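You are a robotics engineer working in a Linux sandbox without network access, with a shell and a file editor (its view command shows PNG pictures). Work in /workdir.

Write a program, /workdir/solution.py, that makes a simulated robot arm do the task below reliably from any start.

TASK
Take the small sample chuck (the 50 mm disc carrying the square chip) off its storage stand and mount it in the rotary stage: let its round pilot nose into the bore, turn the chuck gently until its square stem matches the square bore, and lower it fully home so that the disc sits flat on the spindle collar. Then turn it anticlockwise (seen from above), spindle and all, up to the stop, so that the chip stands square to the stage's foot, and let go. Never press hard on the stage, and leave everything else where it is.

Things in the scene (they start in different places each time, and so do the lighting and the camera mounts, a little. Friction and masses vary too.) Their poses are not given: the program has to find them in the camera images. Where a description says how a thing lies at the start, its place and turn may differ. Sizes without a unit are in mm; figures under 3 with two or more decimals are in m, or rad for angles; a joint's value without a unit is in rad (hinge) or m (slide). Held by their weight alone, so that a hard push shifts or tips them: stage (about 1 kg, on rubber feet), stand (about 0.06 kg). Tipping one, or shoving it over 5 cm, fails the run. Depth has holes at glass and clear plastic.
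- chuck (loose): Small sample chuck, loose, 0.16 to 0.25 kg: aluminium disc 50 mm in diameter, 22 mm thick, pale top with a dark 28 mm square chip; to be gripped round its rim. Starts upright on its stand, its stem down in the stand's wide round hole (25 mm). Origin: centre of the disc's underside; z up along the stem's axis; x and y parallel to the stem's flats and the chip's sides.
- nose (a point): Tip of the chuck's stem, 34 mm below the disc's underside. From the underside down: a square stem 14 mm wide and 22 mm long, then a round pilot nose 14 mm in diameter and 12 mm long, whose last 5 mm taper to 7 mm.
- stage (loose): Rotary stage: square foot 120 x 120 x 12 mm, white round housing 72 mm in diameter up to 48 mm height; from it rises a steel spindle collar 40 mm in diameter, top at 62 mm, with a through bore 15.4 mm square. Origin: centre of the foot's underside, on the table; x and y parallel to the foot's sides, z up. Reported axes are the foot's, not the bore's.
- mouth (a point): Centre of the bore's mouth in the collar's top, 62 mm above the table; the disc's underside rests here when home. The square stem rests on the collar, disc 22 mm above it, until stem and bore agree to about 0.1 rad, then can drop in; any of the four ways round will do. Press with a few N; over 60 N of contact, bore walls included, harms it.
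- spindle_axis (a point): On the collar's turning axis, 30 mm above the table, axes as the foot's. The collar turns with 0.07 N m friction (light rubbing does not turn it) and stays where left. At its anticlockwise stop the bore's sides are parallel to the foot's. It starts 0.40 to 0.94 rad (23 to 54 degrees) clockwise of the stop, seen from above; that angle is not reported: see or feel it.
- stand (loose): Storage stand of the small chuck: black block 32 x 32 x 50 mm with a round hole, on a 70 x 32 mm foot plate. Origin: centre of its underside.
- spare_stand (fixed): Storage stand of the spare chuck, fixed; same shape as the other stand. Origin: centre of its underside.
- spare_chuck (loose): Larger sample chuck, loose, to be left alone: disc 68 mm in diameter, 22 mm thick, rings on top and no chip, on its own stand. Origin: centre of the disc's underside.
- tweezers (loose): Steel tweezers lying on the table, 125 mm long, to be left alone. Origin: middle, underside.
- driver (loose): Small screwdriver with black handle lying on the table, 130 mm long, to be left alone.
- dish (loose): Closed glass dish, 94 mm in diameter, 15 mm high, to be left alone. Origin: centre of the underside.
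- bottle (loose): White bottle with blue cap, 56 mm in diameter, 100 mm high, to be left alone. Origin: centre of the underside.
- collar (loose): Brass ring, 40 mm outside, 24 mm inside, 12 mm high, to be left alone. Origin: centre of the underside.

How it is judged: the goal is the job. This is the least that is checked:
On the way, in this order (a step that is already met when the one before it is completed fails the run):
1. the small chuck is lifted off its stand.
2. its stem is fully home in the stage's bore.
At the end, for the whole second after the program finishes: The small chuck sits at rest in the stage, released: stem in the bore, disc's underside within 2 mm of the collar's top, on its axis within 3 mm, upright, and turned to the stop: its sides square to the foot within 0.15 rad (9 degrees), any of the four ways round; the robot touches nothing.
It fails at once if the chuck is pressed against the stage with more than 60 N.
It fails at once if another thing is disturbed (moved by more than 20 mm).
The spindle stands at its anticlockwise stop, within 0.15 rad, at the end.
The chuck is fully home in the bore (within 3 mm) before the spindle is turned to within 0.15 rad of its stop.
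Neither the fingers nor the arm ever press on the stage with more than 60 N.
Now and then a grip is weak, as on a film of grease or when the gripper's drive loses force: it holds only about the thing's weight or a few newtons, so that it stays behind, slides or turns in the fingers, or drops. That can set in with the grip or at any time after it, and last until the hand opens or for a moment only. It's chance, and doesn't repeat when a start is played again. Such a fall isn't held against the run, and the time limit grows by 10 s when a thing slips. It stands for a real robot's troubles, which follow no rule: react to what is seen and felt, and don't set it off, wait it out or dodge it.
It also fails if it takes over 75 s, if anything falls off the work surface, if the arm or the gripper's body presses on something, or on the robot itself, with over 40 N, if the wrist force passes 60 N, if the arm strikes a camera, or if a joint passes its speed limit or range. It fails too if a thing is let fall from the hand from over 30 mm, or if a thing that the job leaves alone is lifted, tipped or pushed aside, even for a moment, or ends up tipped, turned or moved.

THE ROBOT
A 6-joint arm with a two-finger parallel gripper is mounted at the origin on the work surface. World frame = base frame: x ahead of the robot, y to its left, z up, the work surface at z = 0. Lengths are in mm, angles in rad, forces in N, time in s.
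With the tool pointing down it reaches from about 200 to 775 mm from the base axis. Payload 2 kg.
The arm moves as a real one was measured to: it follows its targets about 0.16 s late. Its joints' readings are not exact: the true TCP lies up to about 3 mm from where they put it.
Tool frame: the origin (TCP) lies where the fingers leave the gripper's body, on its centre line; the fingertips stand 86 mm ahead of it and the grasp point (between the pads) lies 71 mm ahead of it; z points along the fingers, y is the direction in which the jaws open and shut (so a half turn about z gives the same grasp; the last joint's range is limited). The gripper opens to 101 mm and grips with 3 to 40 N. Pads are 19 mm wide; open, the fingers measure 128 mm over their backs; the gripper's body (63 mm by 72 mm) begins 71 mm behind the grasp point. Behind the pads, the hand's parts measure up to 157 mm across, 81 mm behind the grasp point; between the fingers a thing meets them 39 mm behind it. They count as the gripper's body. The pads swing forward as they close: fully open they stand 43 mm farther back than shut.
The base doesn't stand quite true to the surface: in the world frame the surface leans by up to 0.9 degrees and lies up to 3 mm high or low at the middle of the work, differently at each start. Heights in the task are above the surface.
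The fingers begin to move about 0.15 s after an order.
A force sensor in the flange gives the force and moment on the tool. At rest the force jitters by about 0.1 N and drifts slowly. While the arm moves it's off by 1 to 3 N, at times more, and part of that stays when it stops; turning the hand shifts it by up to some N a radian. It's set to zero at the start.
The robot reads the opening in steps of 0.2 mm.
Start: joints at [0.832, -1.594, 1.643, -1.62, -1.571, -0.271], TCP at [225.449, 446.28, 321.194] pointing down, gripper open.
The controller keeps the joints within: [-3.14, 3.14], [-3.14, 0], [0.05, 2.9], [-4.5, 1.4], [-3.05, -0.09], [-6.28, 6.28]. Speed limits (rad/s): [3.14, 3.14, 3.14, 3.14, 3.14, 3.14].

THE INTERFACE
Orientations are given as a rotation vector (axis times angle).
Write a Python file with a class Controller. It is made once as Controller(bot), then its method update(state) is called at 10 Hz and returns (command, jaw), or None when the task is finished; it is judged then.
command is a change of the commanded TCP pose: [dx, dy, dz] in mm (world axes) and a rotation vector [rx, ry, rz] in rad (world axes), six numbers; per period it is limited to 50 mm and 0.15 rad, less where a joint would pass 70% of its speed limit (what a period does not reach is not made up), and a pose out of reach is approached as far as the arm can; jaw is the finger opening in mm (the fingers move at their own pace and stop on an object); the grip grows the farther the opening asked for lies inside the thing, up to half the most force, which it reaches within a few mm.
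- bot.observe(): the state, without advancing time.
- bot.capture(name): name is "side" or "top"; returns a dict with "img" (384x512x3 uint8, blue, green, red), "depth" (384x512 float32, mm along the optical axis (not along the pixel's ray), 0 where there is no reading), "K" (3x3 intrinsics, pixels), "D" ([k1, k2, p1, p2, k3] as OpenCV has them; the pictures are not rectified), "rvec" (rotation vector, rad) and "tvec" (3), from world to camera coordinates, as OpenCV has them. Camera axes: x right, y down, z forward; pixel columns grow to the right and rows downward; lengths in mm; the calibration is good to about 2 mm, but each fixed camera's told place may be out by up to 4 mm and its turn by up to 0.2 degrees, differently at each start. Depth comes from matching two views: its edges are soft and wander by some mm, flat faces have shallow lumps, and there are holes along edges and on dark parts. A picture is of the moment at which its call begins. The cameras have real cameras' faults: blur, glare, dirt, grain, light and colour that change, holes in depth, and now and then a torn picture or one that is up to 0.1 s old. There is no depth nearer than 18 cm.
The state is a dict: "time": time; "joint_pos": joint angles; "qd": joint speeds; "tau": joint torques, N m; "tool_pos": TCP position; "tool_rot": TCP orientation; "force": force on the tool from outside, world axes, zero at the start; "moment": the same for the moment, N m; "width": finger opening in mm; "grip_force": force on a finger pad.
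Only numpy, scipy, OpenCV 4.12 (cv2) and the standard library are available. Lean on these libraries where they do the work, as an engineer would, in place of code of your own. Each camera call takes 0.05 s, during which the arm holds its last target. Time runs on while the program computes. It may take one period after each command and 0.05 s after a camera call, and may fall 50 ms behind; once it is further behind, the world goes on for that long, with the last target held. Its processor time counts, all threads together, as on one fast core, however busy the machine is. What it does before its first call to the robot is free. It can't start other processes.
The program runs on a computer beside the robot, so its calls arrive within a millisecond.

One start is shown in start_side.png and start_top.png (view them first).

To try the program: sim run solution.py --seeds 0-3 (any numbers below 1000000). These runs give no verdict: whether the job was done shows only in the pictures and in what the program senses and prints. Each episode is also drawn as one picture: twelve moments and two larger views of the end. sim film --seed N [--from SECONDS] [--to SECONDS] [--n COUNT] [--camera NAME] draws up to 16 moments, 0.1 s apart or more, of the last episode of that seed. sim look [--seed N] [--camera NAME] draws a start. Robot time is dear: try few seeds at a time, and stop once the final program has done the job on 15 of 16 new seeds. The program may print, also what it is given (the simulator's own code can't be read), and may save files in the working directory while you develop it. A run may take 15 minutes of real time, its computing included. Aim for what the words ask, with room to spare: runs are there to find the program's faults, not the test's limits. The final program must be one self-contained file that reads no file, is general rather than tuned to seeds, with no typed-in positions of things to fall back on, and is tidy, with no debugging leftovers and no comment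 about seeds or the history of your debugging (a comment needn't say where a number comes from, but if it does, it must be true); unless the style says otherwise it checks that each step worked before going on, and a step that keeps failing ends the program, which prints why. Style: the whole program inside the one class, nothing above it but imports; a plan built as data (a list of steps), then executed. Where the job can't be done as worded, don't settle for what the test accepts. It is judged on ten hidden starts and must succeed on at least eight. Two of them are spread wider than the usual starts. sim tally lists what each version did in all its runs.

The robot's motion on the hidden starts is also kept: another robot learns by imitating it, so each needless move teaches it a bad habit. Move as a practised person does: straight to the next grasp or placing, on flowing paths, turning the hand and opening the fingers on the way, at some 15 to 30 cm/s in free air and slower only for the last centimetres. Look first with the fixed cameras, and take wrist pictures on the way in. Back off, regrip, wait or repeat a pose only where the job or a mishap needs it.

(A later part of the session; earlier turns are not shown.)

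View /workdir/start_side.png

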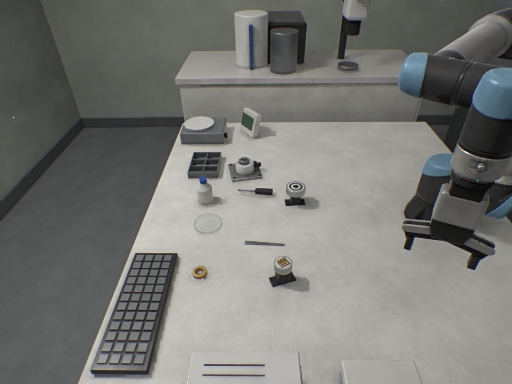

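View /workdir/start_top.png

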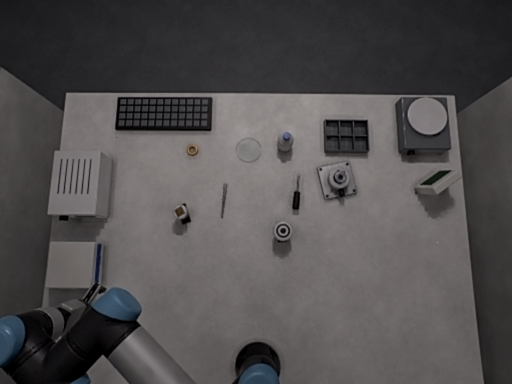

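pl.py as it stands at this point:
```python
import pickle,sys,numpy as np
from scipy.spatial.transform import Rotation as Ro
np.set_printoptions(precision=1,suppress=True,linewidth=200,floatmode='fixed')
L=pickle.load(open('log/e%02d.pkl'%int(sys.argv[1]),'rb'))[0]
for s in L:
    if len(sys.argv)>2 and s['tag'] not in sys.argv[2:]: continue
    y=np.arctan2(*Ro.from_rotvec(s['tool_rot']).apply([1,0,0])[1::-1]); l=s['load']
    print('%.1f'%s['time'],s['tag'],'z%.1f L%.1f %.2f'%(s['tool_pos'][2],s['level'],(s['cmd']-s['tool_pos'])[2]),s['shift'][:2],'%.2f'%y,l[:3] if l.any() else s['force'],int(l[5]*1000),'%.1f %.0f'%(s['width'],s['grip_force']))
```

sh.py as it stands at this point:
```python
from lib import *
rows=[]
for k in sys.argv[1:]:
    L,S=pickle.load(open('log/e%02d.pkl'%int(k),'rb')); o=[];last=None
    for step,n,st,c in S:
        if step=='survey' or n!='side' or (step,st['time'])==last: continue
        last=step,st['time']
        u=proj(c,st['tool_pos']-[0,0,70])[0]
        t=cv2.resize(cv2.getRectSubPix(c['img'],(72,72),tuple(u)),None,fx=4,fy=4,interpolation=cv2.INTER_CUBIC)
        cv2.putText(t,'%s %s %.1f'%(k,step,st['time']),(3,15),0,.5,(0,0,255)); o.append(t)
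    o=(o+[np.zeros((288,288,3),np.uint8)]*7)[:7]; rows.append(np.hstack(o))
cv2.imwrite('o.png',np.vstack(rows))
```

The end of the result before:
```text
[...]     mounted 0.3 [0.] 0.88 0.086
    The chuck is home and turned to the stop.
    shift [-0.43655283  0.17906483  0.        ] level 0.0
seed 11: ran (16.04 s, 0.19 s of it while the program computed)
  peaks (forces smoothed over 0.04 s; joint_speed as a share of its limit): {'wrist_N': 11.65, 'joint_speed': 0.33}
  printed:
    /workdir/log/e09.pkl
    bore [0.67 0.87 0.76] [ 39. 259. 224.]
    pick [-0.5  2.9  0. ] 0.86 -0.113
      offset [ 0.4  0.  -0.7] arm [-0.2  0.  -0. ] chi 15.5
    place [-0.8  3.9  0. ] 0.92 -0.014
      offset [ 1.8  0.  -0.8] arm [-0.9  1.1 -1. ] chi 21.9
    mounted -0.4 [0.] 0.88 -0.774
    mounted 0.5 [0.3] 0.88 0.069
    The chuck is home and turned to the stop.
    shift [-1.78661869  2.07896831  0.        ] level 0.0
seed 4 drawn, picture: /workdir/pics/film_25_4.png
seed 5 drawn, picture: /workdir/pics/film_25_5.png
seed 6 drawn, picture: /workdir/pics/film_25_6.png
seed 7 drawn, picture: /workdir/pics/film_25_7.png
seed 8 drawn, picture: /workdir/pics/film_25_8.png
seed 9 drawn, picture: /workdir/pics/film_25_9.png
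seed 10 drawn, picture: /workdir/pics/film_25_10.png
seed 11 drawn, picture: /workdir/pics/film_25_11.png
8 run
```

```bash
cd /workdir; python3 pl.py 2 turn release inspect; python3 pl.py 6 | sed -n '28,235p'; python3 sh.py 2 3 5 6 9
```

View /workdir/o.png

```text
11.0 turn z146.4 L0.2 -0.35 [-0.5 -0.3] 1.38 [-3.0 -1.7 10.0] -56 49.3 21
11.1 turn z146.4 L0.4 -0.23 [-0.9 -0.4] 1.39 [-0.1 -0.6  6.8] -37 49.3 21
11.2 turn z146.4 L0.5 -0.16 [-0.9 -0.5] 1.42 [0.4 0.4 4.1] -26 49.3 21
11.3 turn z146.4 L0.5 -0.14 [-0.8 -0.5] 1.47 [-0.7  0.7  3.9] -29 49.3 21
11.4 turn z146.5 L0.5 -0.14 [-0.9 -0.4] 1.52 [0.9 1.4 2.1] -119 49.3 21
11.5 turn z146.5 L0.5 -0.17 [-0.8 -0.3] 1.58 [1.4 1.2 2.9] -96 49.3 21
11.6 turn z146.5 L0.5 -0.18 [-0.7 -0.2] 1.64 [1.5 0.7 2.5] -110 49.3 21
11.7 turn z146.5 L0.5 -0.18 [-0.6 -0.1] 1.70 [ 1.1 -0.0  3.5] -86 49.3 21
11.8 turn z146.5 L0.5 -0.17 [-0.5 -0.1] 1.76 [ 0.5 -0.5  3.1] -111 49.3 21
11.9 turn z146.5 L0.5 -0.17 [-0.5 -0.2] 1.81 [ 0.4 -0.7  4.0] -87 49.3 21
12.0 turn z146.5 L0.5 -0.14 [-0.5 -0.2] 1.85 [ 0.4 -0.5  4.1] -109 49.3 21
12.1 turn z146.5 L0.5 -0.12 [-0.5 -0.2] 1.88 [ 0.8 -0.3  2.2] -93 49.3 21
12.2 turn z146.5 L0.5 -0.14 [-0.4 -0.2] 1.90 [ 1.1 -0.1  2.4] -94 49.3 21
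12.3 turn z146.5 L0.5 -0.16 [-0.3 -0.2] 1.92 [ 1.0 -0.3  2.6] -101 49.3 21
12.4 turn z146.5 L0.5 -0.17 [-0.3 -0.2] 1.93 [ 0.7 -0.1  2.8] -137 49.3 21
12.5 turn z146.5 L0.5 -0.17 [-0.3 -0.2] 1.95 [ 0.4 -0.1  3.1] -109 49.3 21
12.6 turn z146.5 L0.5 -0.15 [-0.3 -0.2] 1.96 [ 0.1 -0.2  3.3] -127 49.3 21
12.7 turn z146.5 L0.5 -0.15 [-0.3 -0.2] 1.98 [ 0.2 -0.3  3.5] -112 49.3 21
12.8 turn z146.5 L0.5 -0.15 [-0.3 -0.2] 1.99 [ 0.3 -0.1  3.9] -143 49.3 21
12.9 turn z146.5 L0.5 -0.12 [-0.3 -0.2] 2.01 [0.6 0.2 2.8] -215 49.3 21
13.0 turn z146.5 L0.5 -0.14 [-0.2 -0.2] 2.01 [0.7 0.2 2.6] -214 49.3 21
13.1 turn z146.5 L0.5 -0.13 [-0.2 -0.2] 1.99 [ 0.5 -0.0  3.0] -63 49.3 21
13.2 release z146.5 L0.5 -0.13 [-0.2 -0.2] 1.95 [-0.4 -0.2  2.7] -18 49.3 21
13.3 release z146.4 L0.5 -0.04 [-0.2 -0.2] 1.94 [-0.2 -0.5  1.7] -18 54.3 0
13.4 release z146.3 L0.5 -0.00 [-0.2 -0.2] 1.93 [-0.2 -0.3  1.7] -16 67.0 0
13.5 release z146.6 L0.5 3.10 [-0.2 -0.2] 1.93 [-0.2 -0.3  1.7] -19 73.9 0
13.6 release z149.0 L0.5 9.41 [-0.2 -0.2] 1.93 [-0.3 -0.1  1.0] -38 73.9 0
13.7 release z155.2 L0.5 15.00 [-0.2 -0.2] 1.93 [-0.3 -0.3  0.7] -42 73.9 0
13.8 release z165.1 L0.5 18.09 [-0.2 -0.2] 1.93 [-0.1 -0.1  1.4] -27 73.9 0
13.9 release z176.9 L0.5 18.17 [-0.2 -0.2] 1.93 [-0.3 -0.3  1.7] -43 73.9 0
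14.0 release z188.6 L0.5 15.08 [-0.2 -0.2] 1.93 [-0.4 -0.3  2.1] -49 73.9 0
14.1 release z198.3 L0.5 8.77 [-0.2 -0.2] 1.93 [-0.3 -0.3  1.5] -21 74.1 0
14.2 inspect z204.0 L0.5 3.04 [-0.2 -0.2] 1.93 [-0.3 -0.1  1.7] -54 74.1 0
3.2 reach z231.0 L0.0 -6.98 [0.0 0.0] 1.06 [-0.4  1.7  0.1] 0 74.1 0
3.3 reach z226.6 L0.0 -6.78 [0.0 0.0] 1.05 [-0.4  1.5 -1.8] 0 74.1 0
3.4 reach z222.3 L0.0 -6.53 [0.0 0.0] 1.05 [ 0.5  0.6 -0.1] 0 74.1 0
3.5 reach z218.2 L0.0 -6.24 [0.0 0.0] 1.05 [-0.8  1.2 -0.0] 0 74.1 0
3.6 reach z214.3 L0.0 -5.88 [0.0 0.0] 1.05 [-0.9  0.7  0.4] 0 74.1 0
3.7 reach z210.6 L0.0 -5.49 [0.0 0.0] 1.05 [1.0 1.4 0.0] 0 74.1 0
3.8 reach z207.1 L0.0 -5.05 [0.0 0.0] 1.04 [1.1 0.5 0.8] 0 74.1 0
3.9 reach z203.9 L0.0 -4.57 [0.0 0.0] 1.04 [ 0.7 -0.1 -0.2] 0 74.1 0
4.0 reach z201.0 L0.0 -4.04 [0.0 0.0] 1.04 [ 0.3  0.8 -0.5] 0 74.1 0
4.1 reach z198.4 L0.0 -3.48 [0.0 0.0] 1.04 [-0.4  1.7 -0.3] 0 74.1 0
4.2 reach z196.0 L0.0 -4.61 [0.0 0.0] 1.04 [-0.1  1.1 -0.2] 0 74.1 0
4.3 reach z192.6 L0.0 -10.27 [0.0 0.0] 1.04 [ 1.0  1.5 -0.2] 0 74.1 0
4.4 reach z185.7 L0.0 -15.96 [0.0 0.0] 1.04 [-0.7  2.4  0.5] 0 74.1 0
4.5 reach z175.2 L0.0 -19.08 [0.0 0.0] 1.04 [-0.1 -0.2 -0.1] 0 74.1 0
4.6 reach z162.7 L0.0 -19.04 [0.0 0.0] 1.04 [0.2 0.1 1.1] 0 74.1 0
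4.7 reach z150.3 L0.0 -15.84 [0.0 0.0] 1.04 [0.2 1.5 0.3] 0 74.1 0
4.8 reach z140.1 L0.0 -9.29 [0.0 0.0] 1.04 [-0.0  1.3 -1.3] 0 74.1 0
4.9 grip z134.1 L0.0 -3.22 [0.0 0.0] 1.04 [ 0.6  0.6 -0.1] 0 74.1 0
5.0 grip z131.7 L0.0 -0.90 [0.0 0.0] 1.04 [-0.7  0.9  0.3] 0 68.9 0
5.1 grip z131.1 L0.0 -0.24 [0.0 0.0] 1.04 [-0.3  0.9  0.5] 0 56.4 0
5.2 grip z131.2 L0.0 -0.32 [0.0 0.0] 1.04 [-0.4  1.3  3.7] 0 49.3 20
5.3 grip z131.2 L0.0 -0.31 [0.0 0.0] 1.04 [-0.5  1.6  4.5] 0 49.3 20
5.4 carry z131.2 L0.0 3.18 [0.0 0.0] 1.04 [-0.2  0.9 -0.6] 0 49.3 18
5.5 carry z133.5 L0.0 10.24 [0.0 0.0] 1.04 [-0.3  0.7 -2.5] 0 49.3 15
5.6 carry z140.3 L0.0 16.82 [0.0 0.0] 1.04 [-0.4  0.5 -1.1] 0 49.1 15
5.7 carry z151.3 L0.0 21.31 [0.0 0.0] 1.04 [-1.1  1.2 -2.7] 0 48.1 16
5.8 carry z165.3 L0.0 22.99 [0.0 0.0] 1.04 [ 0.3  1.5 -0.8] 0 42.0 0
5.9 open z179.2 L0.0 9.06 [0.0 0.0] 1.04 [0.2 0.5 1.6] 0 42.0 0
6.0 open z185.7 L0.0 2.58 [0.0 0.0] 1.04 [-0.2  0.3 -0.1] 0 47.0 0
6.1 open z187.6 L0.0 0.72 [0.0 0.0] 1.04 [ 0.3 -0.1 -0.1] 0 59.7 0
6.4 recheck z188.2 L0.0 0.04 [0.0 0.0] 1.04 [ 0.1  0.3 -0.4] 0 73.9 0
6.5 reach z188.3 L0.0 0.19 [0.0 0.0] 1.04 [ 0.3  0.0 -0.6] 0 73.9 0
6.6 reach z188.1 L0.0 -3.41 [0.0 0.0] 1.04 [ 0.1  0.3 -0.6] 0 73.9 0
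6.7 reach z185.6 L0.0 -9.23 [0.0 0.0] 1.04 [-0.3  1.0 -0.6] 0 74.1 0
6.8 reach z179.4 L0.0 -14.53 [0.0 0.0] 1.04 [-0.2  0.8  0.9] 0 74.1 0
6.9 reach z169.8 L0.0 -17.12 [0.0 0.0] 1.04 [-0.3  0.6  0.7] 0 74.1 0
7.0 reach z158.6 L0.0 -16.83 [0.0 0.0] 1.04 [-0.2  0.7  0.0] 0 74.1 0
7.1 reach z147.6 L0.0 -13.78 [0.0 0.0] 1.04 [ 0.3  1.1 -0.8] 0 74.1 0
7.2 reach z138.8 L0.0 -8.00 [0.0 0.0] 1.04 [-0.2  0.7  0.2] 0 74.1 0
7.3 grip z133.6 L0.0 -2.80 [0.0 0.0] 1.04 [ 0.2  0.8 -1.5] 0 74.1 0
7.4 grip z131.6 L0.0 -0.77 [0.0 0.0] 1.04 [-0.3 -0.3 -0.5] 0 68.9 0
7.5 grip z131.0 L0.0 -0.20 [0.0 0.0] 1.04 [-0.1  0.4  0.3] 0 56.4 0
7.6 grip z131.1 L0.0 -0.31 [0.0 0.0] 1.04 [-0.7  0.9  3.7] 0 49.3 20
7.7 grip z131.1 L0.0 -0.30 [0.0 0.0] 1.04 [-1.0  1.2  4.3] 0 49.3 20
7.8 carry z131.3 L0.0 3.11 [0.0 0.0] 1.04 [-0.4  0.5 -1.5] 0 49.1 21
7.9 carry z133.4 L0.0 10.36 [0.0 0.0] 1.04 [-0.2  0.4 -3.1] 0 49.1 21
8.0 carry z140.2 L0.0 16.97 [0.0 0.0] 1.04 [-0.8  1.0 -3.3] 0 49.1 21
8.1 carry z151.2 L0.0 21.42 [0.0 0.0] 1.04 [-0.8  0.8 -3.6] 0 49.1 21
8.2 carry z165.1 L0.0 23.21 [0.0 0.0] 1.04 [-1.1  0.8 -2.3] 0 49.1 21
8.3 carry z180.1 L0.0 22.20 [0.0 0.0] 1.04 [ 1.2  0.3 -1.7] 0 49.1 21
8.4 carry z194.4 L0.0 18.36 [0.0 0.0] 1.04 [-0.0  1.1 -2.1] 0 49.1 21
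8.5 carry z206.0 L0.0 11.68 [0.0 0.0] 1.05 [-1.0  0.6 -2.0] 0 49.1 21
8.6 carry z213.4 L0.0 4.44 [0.0 0.0] 1.06 [-0.1  0.9 -0.9] 0 49.1 21
8.7 carry z216.4 L0.0 1.44 [0.0 0.0] 1.08 [-0.1  1.6 -2.3] 0 49.1 21
8.8 carry z217.3 L0.0 0.52 [0.0 0.0] 1.09 [-0.8  0.5 -3.7] 0 49.1 21
8.9 carry z217.5 L0.0 0.25 [0.0 0.0] 1.11 [ 1.3 -0.5 -4.1] 0 49.1 21
9.0 carry z217.6 L0.0 0.16 [0.0 0.0] 1.14 [ 1.9 -0.5 -3.3] 0 49.1 21
9.1 carry z217.6 L0.0 0.13 [0.0 0.0] 1.16 [ 1.7 -2.1 -2.3] 0 49.1 21
9.2 carry z217.5 L0.0 0.12 [0.0 0.0] 1.19 [ 0.4 -0.1 -3.9] 0 49.1 21
9.3 carry z217.5 L0.0 0.11 [0.0 0.0] 1.22 [ 0.4  0.4 -3.0] 0 49.1 21
9.4 carry z217.4 L0.0 0.11 [0.0 0.0] 1.25 [ 0.4 -0.3 -4.2] 0 49.1 21
9.5 carry z217.4 L0.0 0.11 [0.0 0.0] 1.28 [ 0.5  0.9 -3.3] 0 49.1 21
9.6 carry z217.4 L0.0 0.07 [0.0 0.0] 1.31 [ 0.9 -0.8 -1.6] 0 49.1 21
9.7 carry z217.3 L0.0 0.12 [0.0 0.0] 1.34 [ 1.6 -1.0 -1.7] 0 49.1 21
9.8 carry z217.2 L0.0 0.10 [0.0 0.0] 1.38 [ 3.6 -0.7 -3.1] 0 49.1 21
9.9 carry z217.2 L0.0 0.11 [0.0 0.0] 1.41 [ 2.4  0.6 -2.5] 0 49.1 20
10.0 carry z217.1 L0.0 0.12 [0.0 0.0] 1.44 [ 2.3 -0.9 -3.2] 0 49.1 20
10.1 carry z217.1 L0.0 0.09 [0.0 0.0] 1.47 [ 2.8  0.1 -2.5] 0 49.1 20
10.2 carry z217.1 L0.0 0.08 [0.0 0.0] 1.51 [ 3.9 -1.0 -2.3] 0 49.1 20
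10.3 carry z217.0 L0.0 0.09 [0.0 0.0] 1.53 [ 3.6 -0.8 -3.8] 0 49.1 20
10.4 carry z217.0 L0.0 0.08 [0.0 0.0] 1.56 [ 3.6 -0.4 -2.2] 0 49.1 20
10.5 carry z216.9 L0.0 0.11 [0.0 0.0] 1.59 [ 3.7 -0.3 -3.2] 0 49.1 20
10.6 carry z216.9 L0.0 0.11 [0.0 0.0] 1.61 [ 4.2 -0.3 -1.4] 0 49.1 20
10.7 carry z216.9 L0.0 0.13 [0.0 0.0] 1.63 [ 4.5 -0.8 -2.1] 0 49.1 20
10.8 carry z216.8 L0.0 0.15 [0.0 0.0] 1.65 [ 3.9 -1.6 -2.2] 0 49.1 20
10.9 carry z216.5 L0.0 -3.04 [0.0 0.0] 1.67 [ 2.3 -0.6 -2.6] 0 49.1 20
11.0 carry z214.1 L0.0 -7.93 [0.0 0.0] 1.68 [ 4.3 -0.5 -2.1] 0 49.1 20
11.1 carry z208.9 L0.0 -9.81 [0.0 0.0] 1.69 [ 4.3 -0.4 -2.9] 0 49.1 20
11.2 carry z202.6 L0.0 -6.76 [0.0 0.0] 1.70 [ 4.1 -0.4 -2.5] 0 49.1 21
11.3 aim z198.0 L0.0 -2.21 [0.0 0.0] 1.70 [ 4.4 -1.2 -2.2] 0 49.1 21
11.4 aim z196.3 L0.0 -0.46 [0.0 0.0] 1.70 [ 4.1 -0.2 -1.9] 0 49.1 19
11.6 aim z195.4 L37.0 -2.03 [0.0 0.0] 1.70 [ 0.1 -0.0  0.3] -12 48.9 25
11.7 aim z193.8 L37.0 -5.73 [0.0 0.0] 1.70 [-0.0 -0.0  1.5] 0 48.9 25
11.8 aim z189.9 L37.0 -7.20 [0.0 0.0] 1.70 [-0.0 -0.1  1.1] -2 48.9 25
11.9 aim z185.2 L37.0 -4.97 [0.0 0.0] 1.70 [ 0.0 -0.1  0.4] 13 48.9 25
12.0 enter z181.8 L36.2 -2.34 [0.0 0.0] 1.70 [ 0.1 -0.1  0.3] -13 48.9 25
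12.1 enter z180.0 L35.4 -1.34 [0.0 0.0] 1.70 [ 0.1 -0.1  0.8] -8 48.9 25
12.2 enter z178.9 L34.6 -1.05 [0.0 0.0] 1.70 [ 0.0 -0.1  0.6] -4 48.9 25
12.3 enter z178.0 L33.8 -1.00 [0.0 0.0] 1.70 [-0.0  0.3  1.6] -12 48.9 25
12.4 enter z177.3 L33.0 -1.06 [0.0 0.0] 1.70 [-0.2  1.2  2.7] -32 48.9 25
12.5 enter z176.7 L33.4 -0.07 [-0.0  0.2] 1.70 [-0.3  1.9  3.1] -9 48.9 25
12.6 enter z176.5 L33.4 0.07 [-0.1  0.5] 1.70 [0.2 2.2 1.2] -2 48.9 25
12.7 enter z176.4 L32.6 -0.57 [-0.1  0.7] 1.70 [0.2 2.0 1.5] 3 48.9 25
12.8 enter z175.9 L31.8 -0.90 [-0.1  0.9] 1.70 [0.3 1.7 1.5] 7 48.9 25
12.9 enter z175.2 L31.0 -1.00 [-0.0  1.1] 1.70 [0.2 1.7 0.9] -20 48.9 25
13.0 enter z174.4 L30.2 -1.00 [-0.0  1.2] 1.70 [0.2 1.5 0.3] -3 48.9 25
13.1 enter z173.6 L29.4 -1.01 [-0.0  1.3] 1.70 [0.1 1.4 0.2] 0 48.9 25
13.2 enter z172.8 L28.6 -1.00 [0.0 1.4] 1.70 [-0.0  1.1 -0.1] -6 48.9 25
13.3 enter z172.0 L27.4 -1.36 [0.0 1.5] 1.70 [-0.1  1.0  0.2] 3 48.9 25
13.4 enter z170.9 L26.2 -1.52 [-0.0  1.6] 1.70 [-0.1  0.8  0.9] -9 48.9 25
13.5 enter z169.8 L25.0 -1.56 [-0.0  1.6] 1.70 [-0.1  0.8  1.2] 8 48.9 25
13.6 key z168.6 L24.3 -1.12 [-0.0  2.0] 1.70 [0.1 1.0 1.3] -14 48.9 25
13.7 key z167.7 L23.6 -0.92 [-0.0  2.0] 1.70 [0.0 0.7 0.8] -38 48.9 25
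13.8 key z167.0 L22.9 -0.86 [-0.0  2.0] 1.70 [-0.0  0.6  0.7] -34 48.9 25
13.9 key z166.2 L22.2 -0.81 [-0.0  2.1] 1.70 [-0.0  0.4  1.1] 0 48.9 25
14.0 key z165.5 L21.5 -0.82 [-0.0  2.1] 1.70 [0.1 0.4 0.7] -11 48.9 25
14.1 key z164.8 L20.8 -0.82 [-0.0  2.1] 1.70 [0.0 0.4 0.8] -31 48.9 25
14.2 key z164.1 L20.1 -0.82 [-0.0  2.1] 1.70 [0.0 0.4 0.3] -19 48.9 25
14.3 key z163.4 L19.4 -0.82 [-0.0  2.1] 1.70 [0.1 0.4 0.9] -16 48.9 25
14.4 key z162.7 L18.7 -0.81 [-0.0  2.1] 1.70 [0.1 0.5 0.5] 3 48.9 25
14.5 key z162.0 L18.0 -0.83 [-0.0  2.1] 1.70 [0.0 0.4 0.9] -10 48.9 25
14.6 seat z161.2 L15.5 -2.48 [-0.0  2.1] 1.70 [-0.1  0.4  0.5] 8 48.9 25
14.7 seat z159.4 L13.0 -3.23 [-0.0  2.1] 1.70 [-0.1  0.4  0.7] 30 48.9 25
14.8 seat z157.1 L10.5 -3.45 [-0.0  2.1] 1.70 [0.0 0.5 0.1] -10 48.9 25
14.9 seat z154.7 L8.0 -3.53 [-0.0  2.1] 1.70 [0.1 0.5 0.3] -14 48.9 25
15.0 seat z152.2 L5.5 -3.54 [-0.0  2.1] 1.70 [0.1 0.5 1.1] -14 48.9 25
15.1 seat z149.8 L3.2 -3.30 [-0.0  2.1] 1.70 [0.1 0.5 1.6] -23 48.9 25
15.2 seat z147.6 L2.1 -2.22 [-0.0  2.1] 1.70 [-3.0 -0.2 13.7] 3 48.9 26
15.3 seat z147.4 L3.9 -0.26 [-0.3  2.0] 1.70 [-6.0 -0.0 20.0] -32 48.9 26
15.4 seat z147.6 L4.2 -0.14 [-0.8  2.0] 1.70 [-0.5  1.5  9.9] -31 48.9 26
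15.5 seat z147.7 L4.3 -0.14 [-0.9  2.2] 1.70 [0.8 0.4 6.1] -11 48.9 25
15.6 seat z147.7 L4.3 -0.22 [-0.8  2.2] 1.70 [2.0 0.6 4.5] -12 48.9 25
15.7 seat z147.7 L4.2 -0.28 [-0.7  2.2] 1.70 [1.9 0.4 4.0] 3 48.9 25
15.8 seat z147.7 L4.1 -0.34 [-0.5  2.3] 1.70 [0.7 0.0 5.6] 1 48.9 25
15.9 seat z147.7 L4.1 -0.35 [-0.5  2.3] 1.70 [-0.6 -0.3  6.9] -1 48.9 25
16.0 seat z147.7 L4.1 -0.34 [-0.5  2.3] 1.70 [-1.1 -0.5  7.2] 5 48.9 25
16.1 seat z147.7 L4.1 -0.34 [-0.6  2.2] 1.70 [-1.0 -0.5  7.1] -20 48.9 25
16.2 seat z147.7 L4.1 -0.35 [-0.6  2.2] 1.70 [-0.5 -0.3  6.9] -4 48.9 25
16.3 seat z147.7 L4.1 -0.34 [-0.6  2.2] 1.70 [-0.1 -0.1  6.7] -1 48.9 25
16.4 seat z147.7 L4.1 -0.37 [-0.6  2.2] 1.70 [ 0.2 -0.0  6.2] 2 48.9 25
16.5 seat z147.7 L4.1 -0.37 [-0.6  2.2] 1.70 [ 0.2 -0.0  6.6] -3 48.9 25
16.6 seat z147.7 L4.1 -0.39 [-0.6  2.2] 1.70 [ 0.2 -0.1  6.7] -21 48.9 25
16.7 seat z147.7 L4.1 -0.39 [-0.6  2.2] 1.70 [ 0.1 -0.0  6.7] 18 48.9 25
16.8 seat z147.7 L4.0 -0.39 [-0.6  2.2] 1.70 [ 0.1 -0.1  6.7] 0 48.9 25
16.9 seat z147.7 L4.0 -0.39 [-0.6  2.2] 1.70 [-0.0 -0.1  7.1] -22 48.9 25
17.0 release z147.7 L4.0 -0.40 [-0.6  2.2] 1.70 [-0.0 -0.1  7.0] 12 48.9 25
17.1 release z147.4 L4.0 -0.13 [-0.6  2.2] 1.70 [-0.1 -0.0  3.7] -16 54.0 0
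17.2 release z147.3 L4.0 0.00 [-0.6  2.2] 1.70 [-0.1 -0.1  3.8] -3 66.6 0
17.3 release z147.5 L4.0 3.01 [-0.6  2.2] 1.70 [ 0.0 -0.0  3.4] -17 73.9 0
17.4 release z149.8 L4.0 9.14 [-0.6  2.2] 1.70 [ 0.0 -0.0  2.6] -12 73.9 0
17.5 release z155.9 L4.0 14.58 [-0.6  2.2] 1.70 [-0.0 -0.1  2.2] -20 73.9 0
17.6 release z165.5 L4.0 17.58 [-0.6  2.2] 1.70 [0.0 0.0 3.0] 0 73.9 0
17.7 release z176.9 L4.0 17.64 [-0.6  2.2] 1.70 [0.0 0.0 2.1] -12 73.9 0
17.8 release z188.3 L4.0 14.65 [-0.6  2.2] 1.70 [0.0 0.0 2.3] -14 73.9 0
17.9 release z197.7 L4.0 8.53 [-0.6  2.2] 1.70 [ 0.0 -0.0  3.2] -13 74.1 0
18.0 inspect z203.3 L4.0 2.95 [-0.6  2.2] 1.70 [ 0.1 -0.1  3.0] -14 74.1 0
18.3 regrip z205.9 L0.0 -3.09 [-0.6  2.2] 1.70 [ 0.0 -0.0  2.7] 10 74.1 0
18.4 regrip z203.4 L0.0 -9.68 [-0.6  2.2] 1.70 [-0.0  0.0  3.2] 11 74.1 0
18.5 regrip z197.0 L0.0 -15.52 [-0.6  2.2] 1.70 [-0.0 -0.1  4.1] -4 74.1 0
18.6 regrip z186.8 L0.0 -18.71 [-0.6  2.2] 1.70 [0.0 0.1 3.5] 3 74.1 0
18.7 regrip z174.5 L0.0 -18.73 [-0.6  2.2] 1.70 [ 0.0 -0.0  2.7] 7 74.1 0
18.8 regrip z162.3 L0.0 -15.55 [-0.6  2.2] 1.70 [ 0.0 -0.1  2.7] -18 74.1 0
18.9 regrip z152.3 L0.0 -9.08 [-0.6  2.2] 1.70 [ 0.1 -0.0  2.4] -4 74.1 0
19.0 regrip z146.4 L0.0 -3.12 [-0.6  2.2] 1.70 [-0.0 -0.1  3.5] -20 74.1 0
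19.1 regrip z144.1 L0.0 -0.87 [-0.6  2.2] 1.70 [ 0.1  0.0 -0.4] 7 74.1 0
19.2 regrip z143.5 L0.0 -0.25 [-0.6  2.2] 1.70 [ 0.1  0.0 -0.6] 10 68.9 0
19.3 regrip z143.3 L0.0 -0.06 [-0.6  2.2] 1.70 [ 0.1  0.0 -0.5] 21 56.4 0
19.4 regrip z143.5 L0.0 -0.25 [-0.6  2.2] 1.70 [0.1 0.2 2.4] 10 49.3 20
19.5 regrip z143.5 L0.0 -0.25 [-0.6  2.2] 1.70 [0.0 0.1 2.6] 12 49.3 20
19.6 seat z143.5 L-0.1 -0.30 [-0.6  2.2] 1.70 [0.0 0.0 4.4] 23 49.3 20
19.7 seat z143.5 L-0.1 -0.36 [-0.6  2.2] 1.70 [-0.3 -0.1  5.2] 12 49.3 20
19.8 seat z143.5 L-0.2 -0.40 [-0.6  2.2] 1.70 [-0.6 -0.1  5.8] 12 49.3 20
19.9 turn z143.5 L-0.1 -0.33 [-0.7  2.2] 1.70 [-0.5 -0.2  6.0] -5 49.3 20
20.0 turn z143.5 L-0.0 -0.26 [-0.7  2.2] 1.71 [-0.1 -0.0  5.2] -6 49.3 20
20.1 turn z143.5 L0.0 -0.21 [-0.7  2.2] 1.74 [0.8 1.0 3.7] -29 49.3 20
20.2 turn z143.5 L0.0 -0.22 [-0.6  2.3] 1.79 [1.0 1.7 3.1] -39 49.3 20
20.3 turn z143.5 L0.0 -0.20 [-0.5  2.4] 1.85 [-0.3  1.1  4.5] -54 49.3 20
20.4 turn z143.5 L0.1 -0.17 [-0.5  2.5] 1.91 [-2.0  0.2  5.1] -16 49.3 20
20.5 turn z143.5 L0.1 -0.11 [-0.7  2.5] 1.97 [-2.7 -0.6  4.4] -13 49.3 20
20.6 turn z143.5 L0.2 -0.09 [-1.0  2.4] 2.03 [-2.3 -1.0  5.1] -28 49.3 20
20.7 turn z143.5 L0.2 -0.05 [-1.2  2.3] 2.09 [-1.2 -0.8  3.5] 2 49.3 20
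20.8 turn z143.5 L0.2 -0.05 [-1.3  2.3] 2.14 [-0.1 -0.5  3.3] 0 49.3 20
20.9 turn z143.5 L0.2 -0.05 [-1.3  2.3] 2.18 [ 0.5 -0.1  2.2] 4 49.3 20
21.0 turn z143.5 L0.2 -0.08 [-1.3  2.3] 2.20 [ 0.5 -0.2  1.9] 2 49.3 20
21.1 turn z143.5 L0.2 -0.10 [-1.3  2.3] 2.22 [ 0.3 -0.3  2.4] 4 49.3 20
21.2 turn z143.5 L0.2 -0.11 [-1.3  2.3] 2.24 [-0.2 -0.5  2.9] 9 49.3 20
21.3 turn z143.5 L0.2 -0.11 [-1.3  2.3] 2.26 [-0.5 -0.7  3.1] 23 49.3 20
21.4 turn z143.5 L0.2 -0.10 [-1.3  2.2] 2.27 [-0.7 -0.8  3.3] 33 49.3 20
21.5 turn z143.5 L0.2 -0.10 [-1.4  2.2] 2.29 [-0.7 -0.7  2.5] 48 49.3 20
21.6 turn z143.5 L0.2 -0.11 [-1.4  2.1] 2.30 [-0.6 -0.6  2.5] 33 49.3 20
21.7 turn z143.5 L0.2 -0.13 [-1.4  2.1] 2.32 [-0.4 -0.5  3.2] 10 49.3 20
21.8 turn z143.5 L0.2 -0.11 [-1.5  2.1] 2.33 [-0.4 -0.5  3.0] 31 49.3 20
21.9 turn z143.5 L0.2 -0.11 [-1.5  2.1] 2.35 [-0.5 -0.4  3.6] -33 49.3 20
22.0 turn z143.5 L0.2 -0.10 [-1.5  2.1] 2.36 [-0.5 -0.4  3.5] -109 49.3 20
22.1 turn z143.5 L0.2 -0.09 [-1.5  2.1] 2.38 [-0.7 -0.4  3.4] -255 49.3 20
22.2 turn z143.5 L0.2 -0.08 [-1.5  2.0] 2.39 [-0.3 -0.2  3.3] -217 49.3 20
22.3 turn z143.5 L0.2 -0.07 [-1.5  2.0] 2.36 [0.4 0.1 2.3] 14 49.3 20
22.4 release z143.5 L0.2 -0.08 [-1.5  2.0] 2.32 [0.9 0.1 1.6] 80 49.3 20
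22.5 release z143.4 L0.2 0.01 [-1.5  2.0] 2.31 [-0.0  0.1  1.4] 103 54.3 0
22.6 release z143.4 L0.2 0.00 [-1.5  2.0] 2.30 [-0.0  0.0  1.6] 91 67.0 0
22.7 release z143.7 L0.2 3.11 [-1.5  2.0] 2.30 [0.1 0.1 1.4] 99 73.9 0
22.8 release z146.1 L0.2 9.44 [-1.5  2.0] 2.30 [-0.0  0.0  0.6] 96 73.9 0
22.9 release z152.4 L0.2 15.06 [-1.5  2.0] 2.30 [-0.0  0.1  1.3] 101 73.9 0
23.0 release z162.2 L0.2 18.15 [-1.5  2.0] 2.30 [ 0.1  0.0 -0.3] 96 73.9 0
23.1 release z174.0 L0.2 18.23 [-1.5  2.0] 2.30 [0.1 0.1 1.8] 103 73.9 0
23.2 release z185.9 L0.2 15.11 [-1.5  2.0] 2.30 [0.0 0.0 2.0] 100 73.9 0
23.3 release z195.5 L0.2 8.81 [-1.5  2.0] 2.30 [0.0 0.1 0.3] 99 74.1 0
23.4 inspect z201.3 L0.2 3.04 [-1.5  2.0] 2.30 [0.0 0.1 1.6] 83 74.1 0
```

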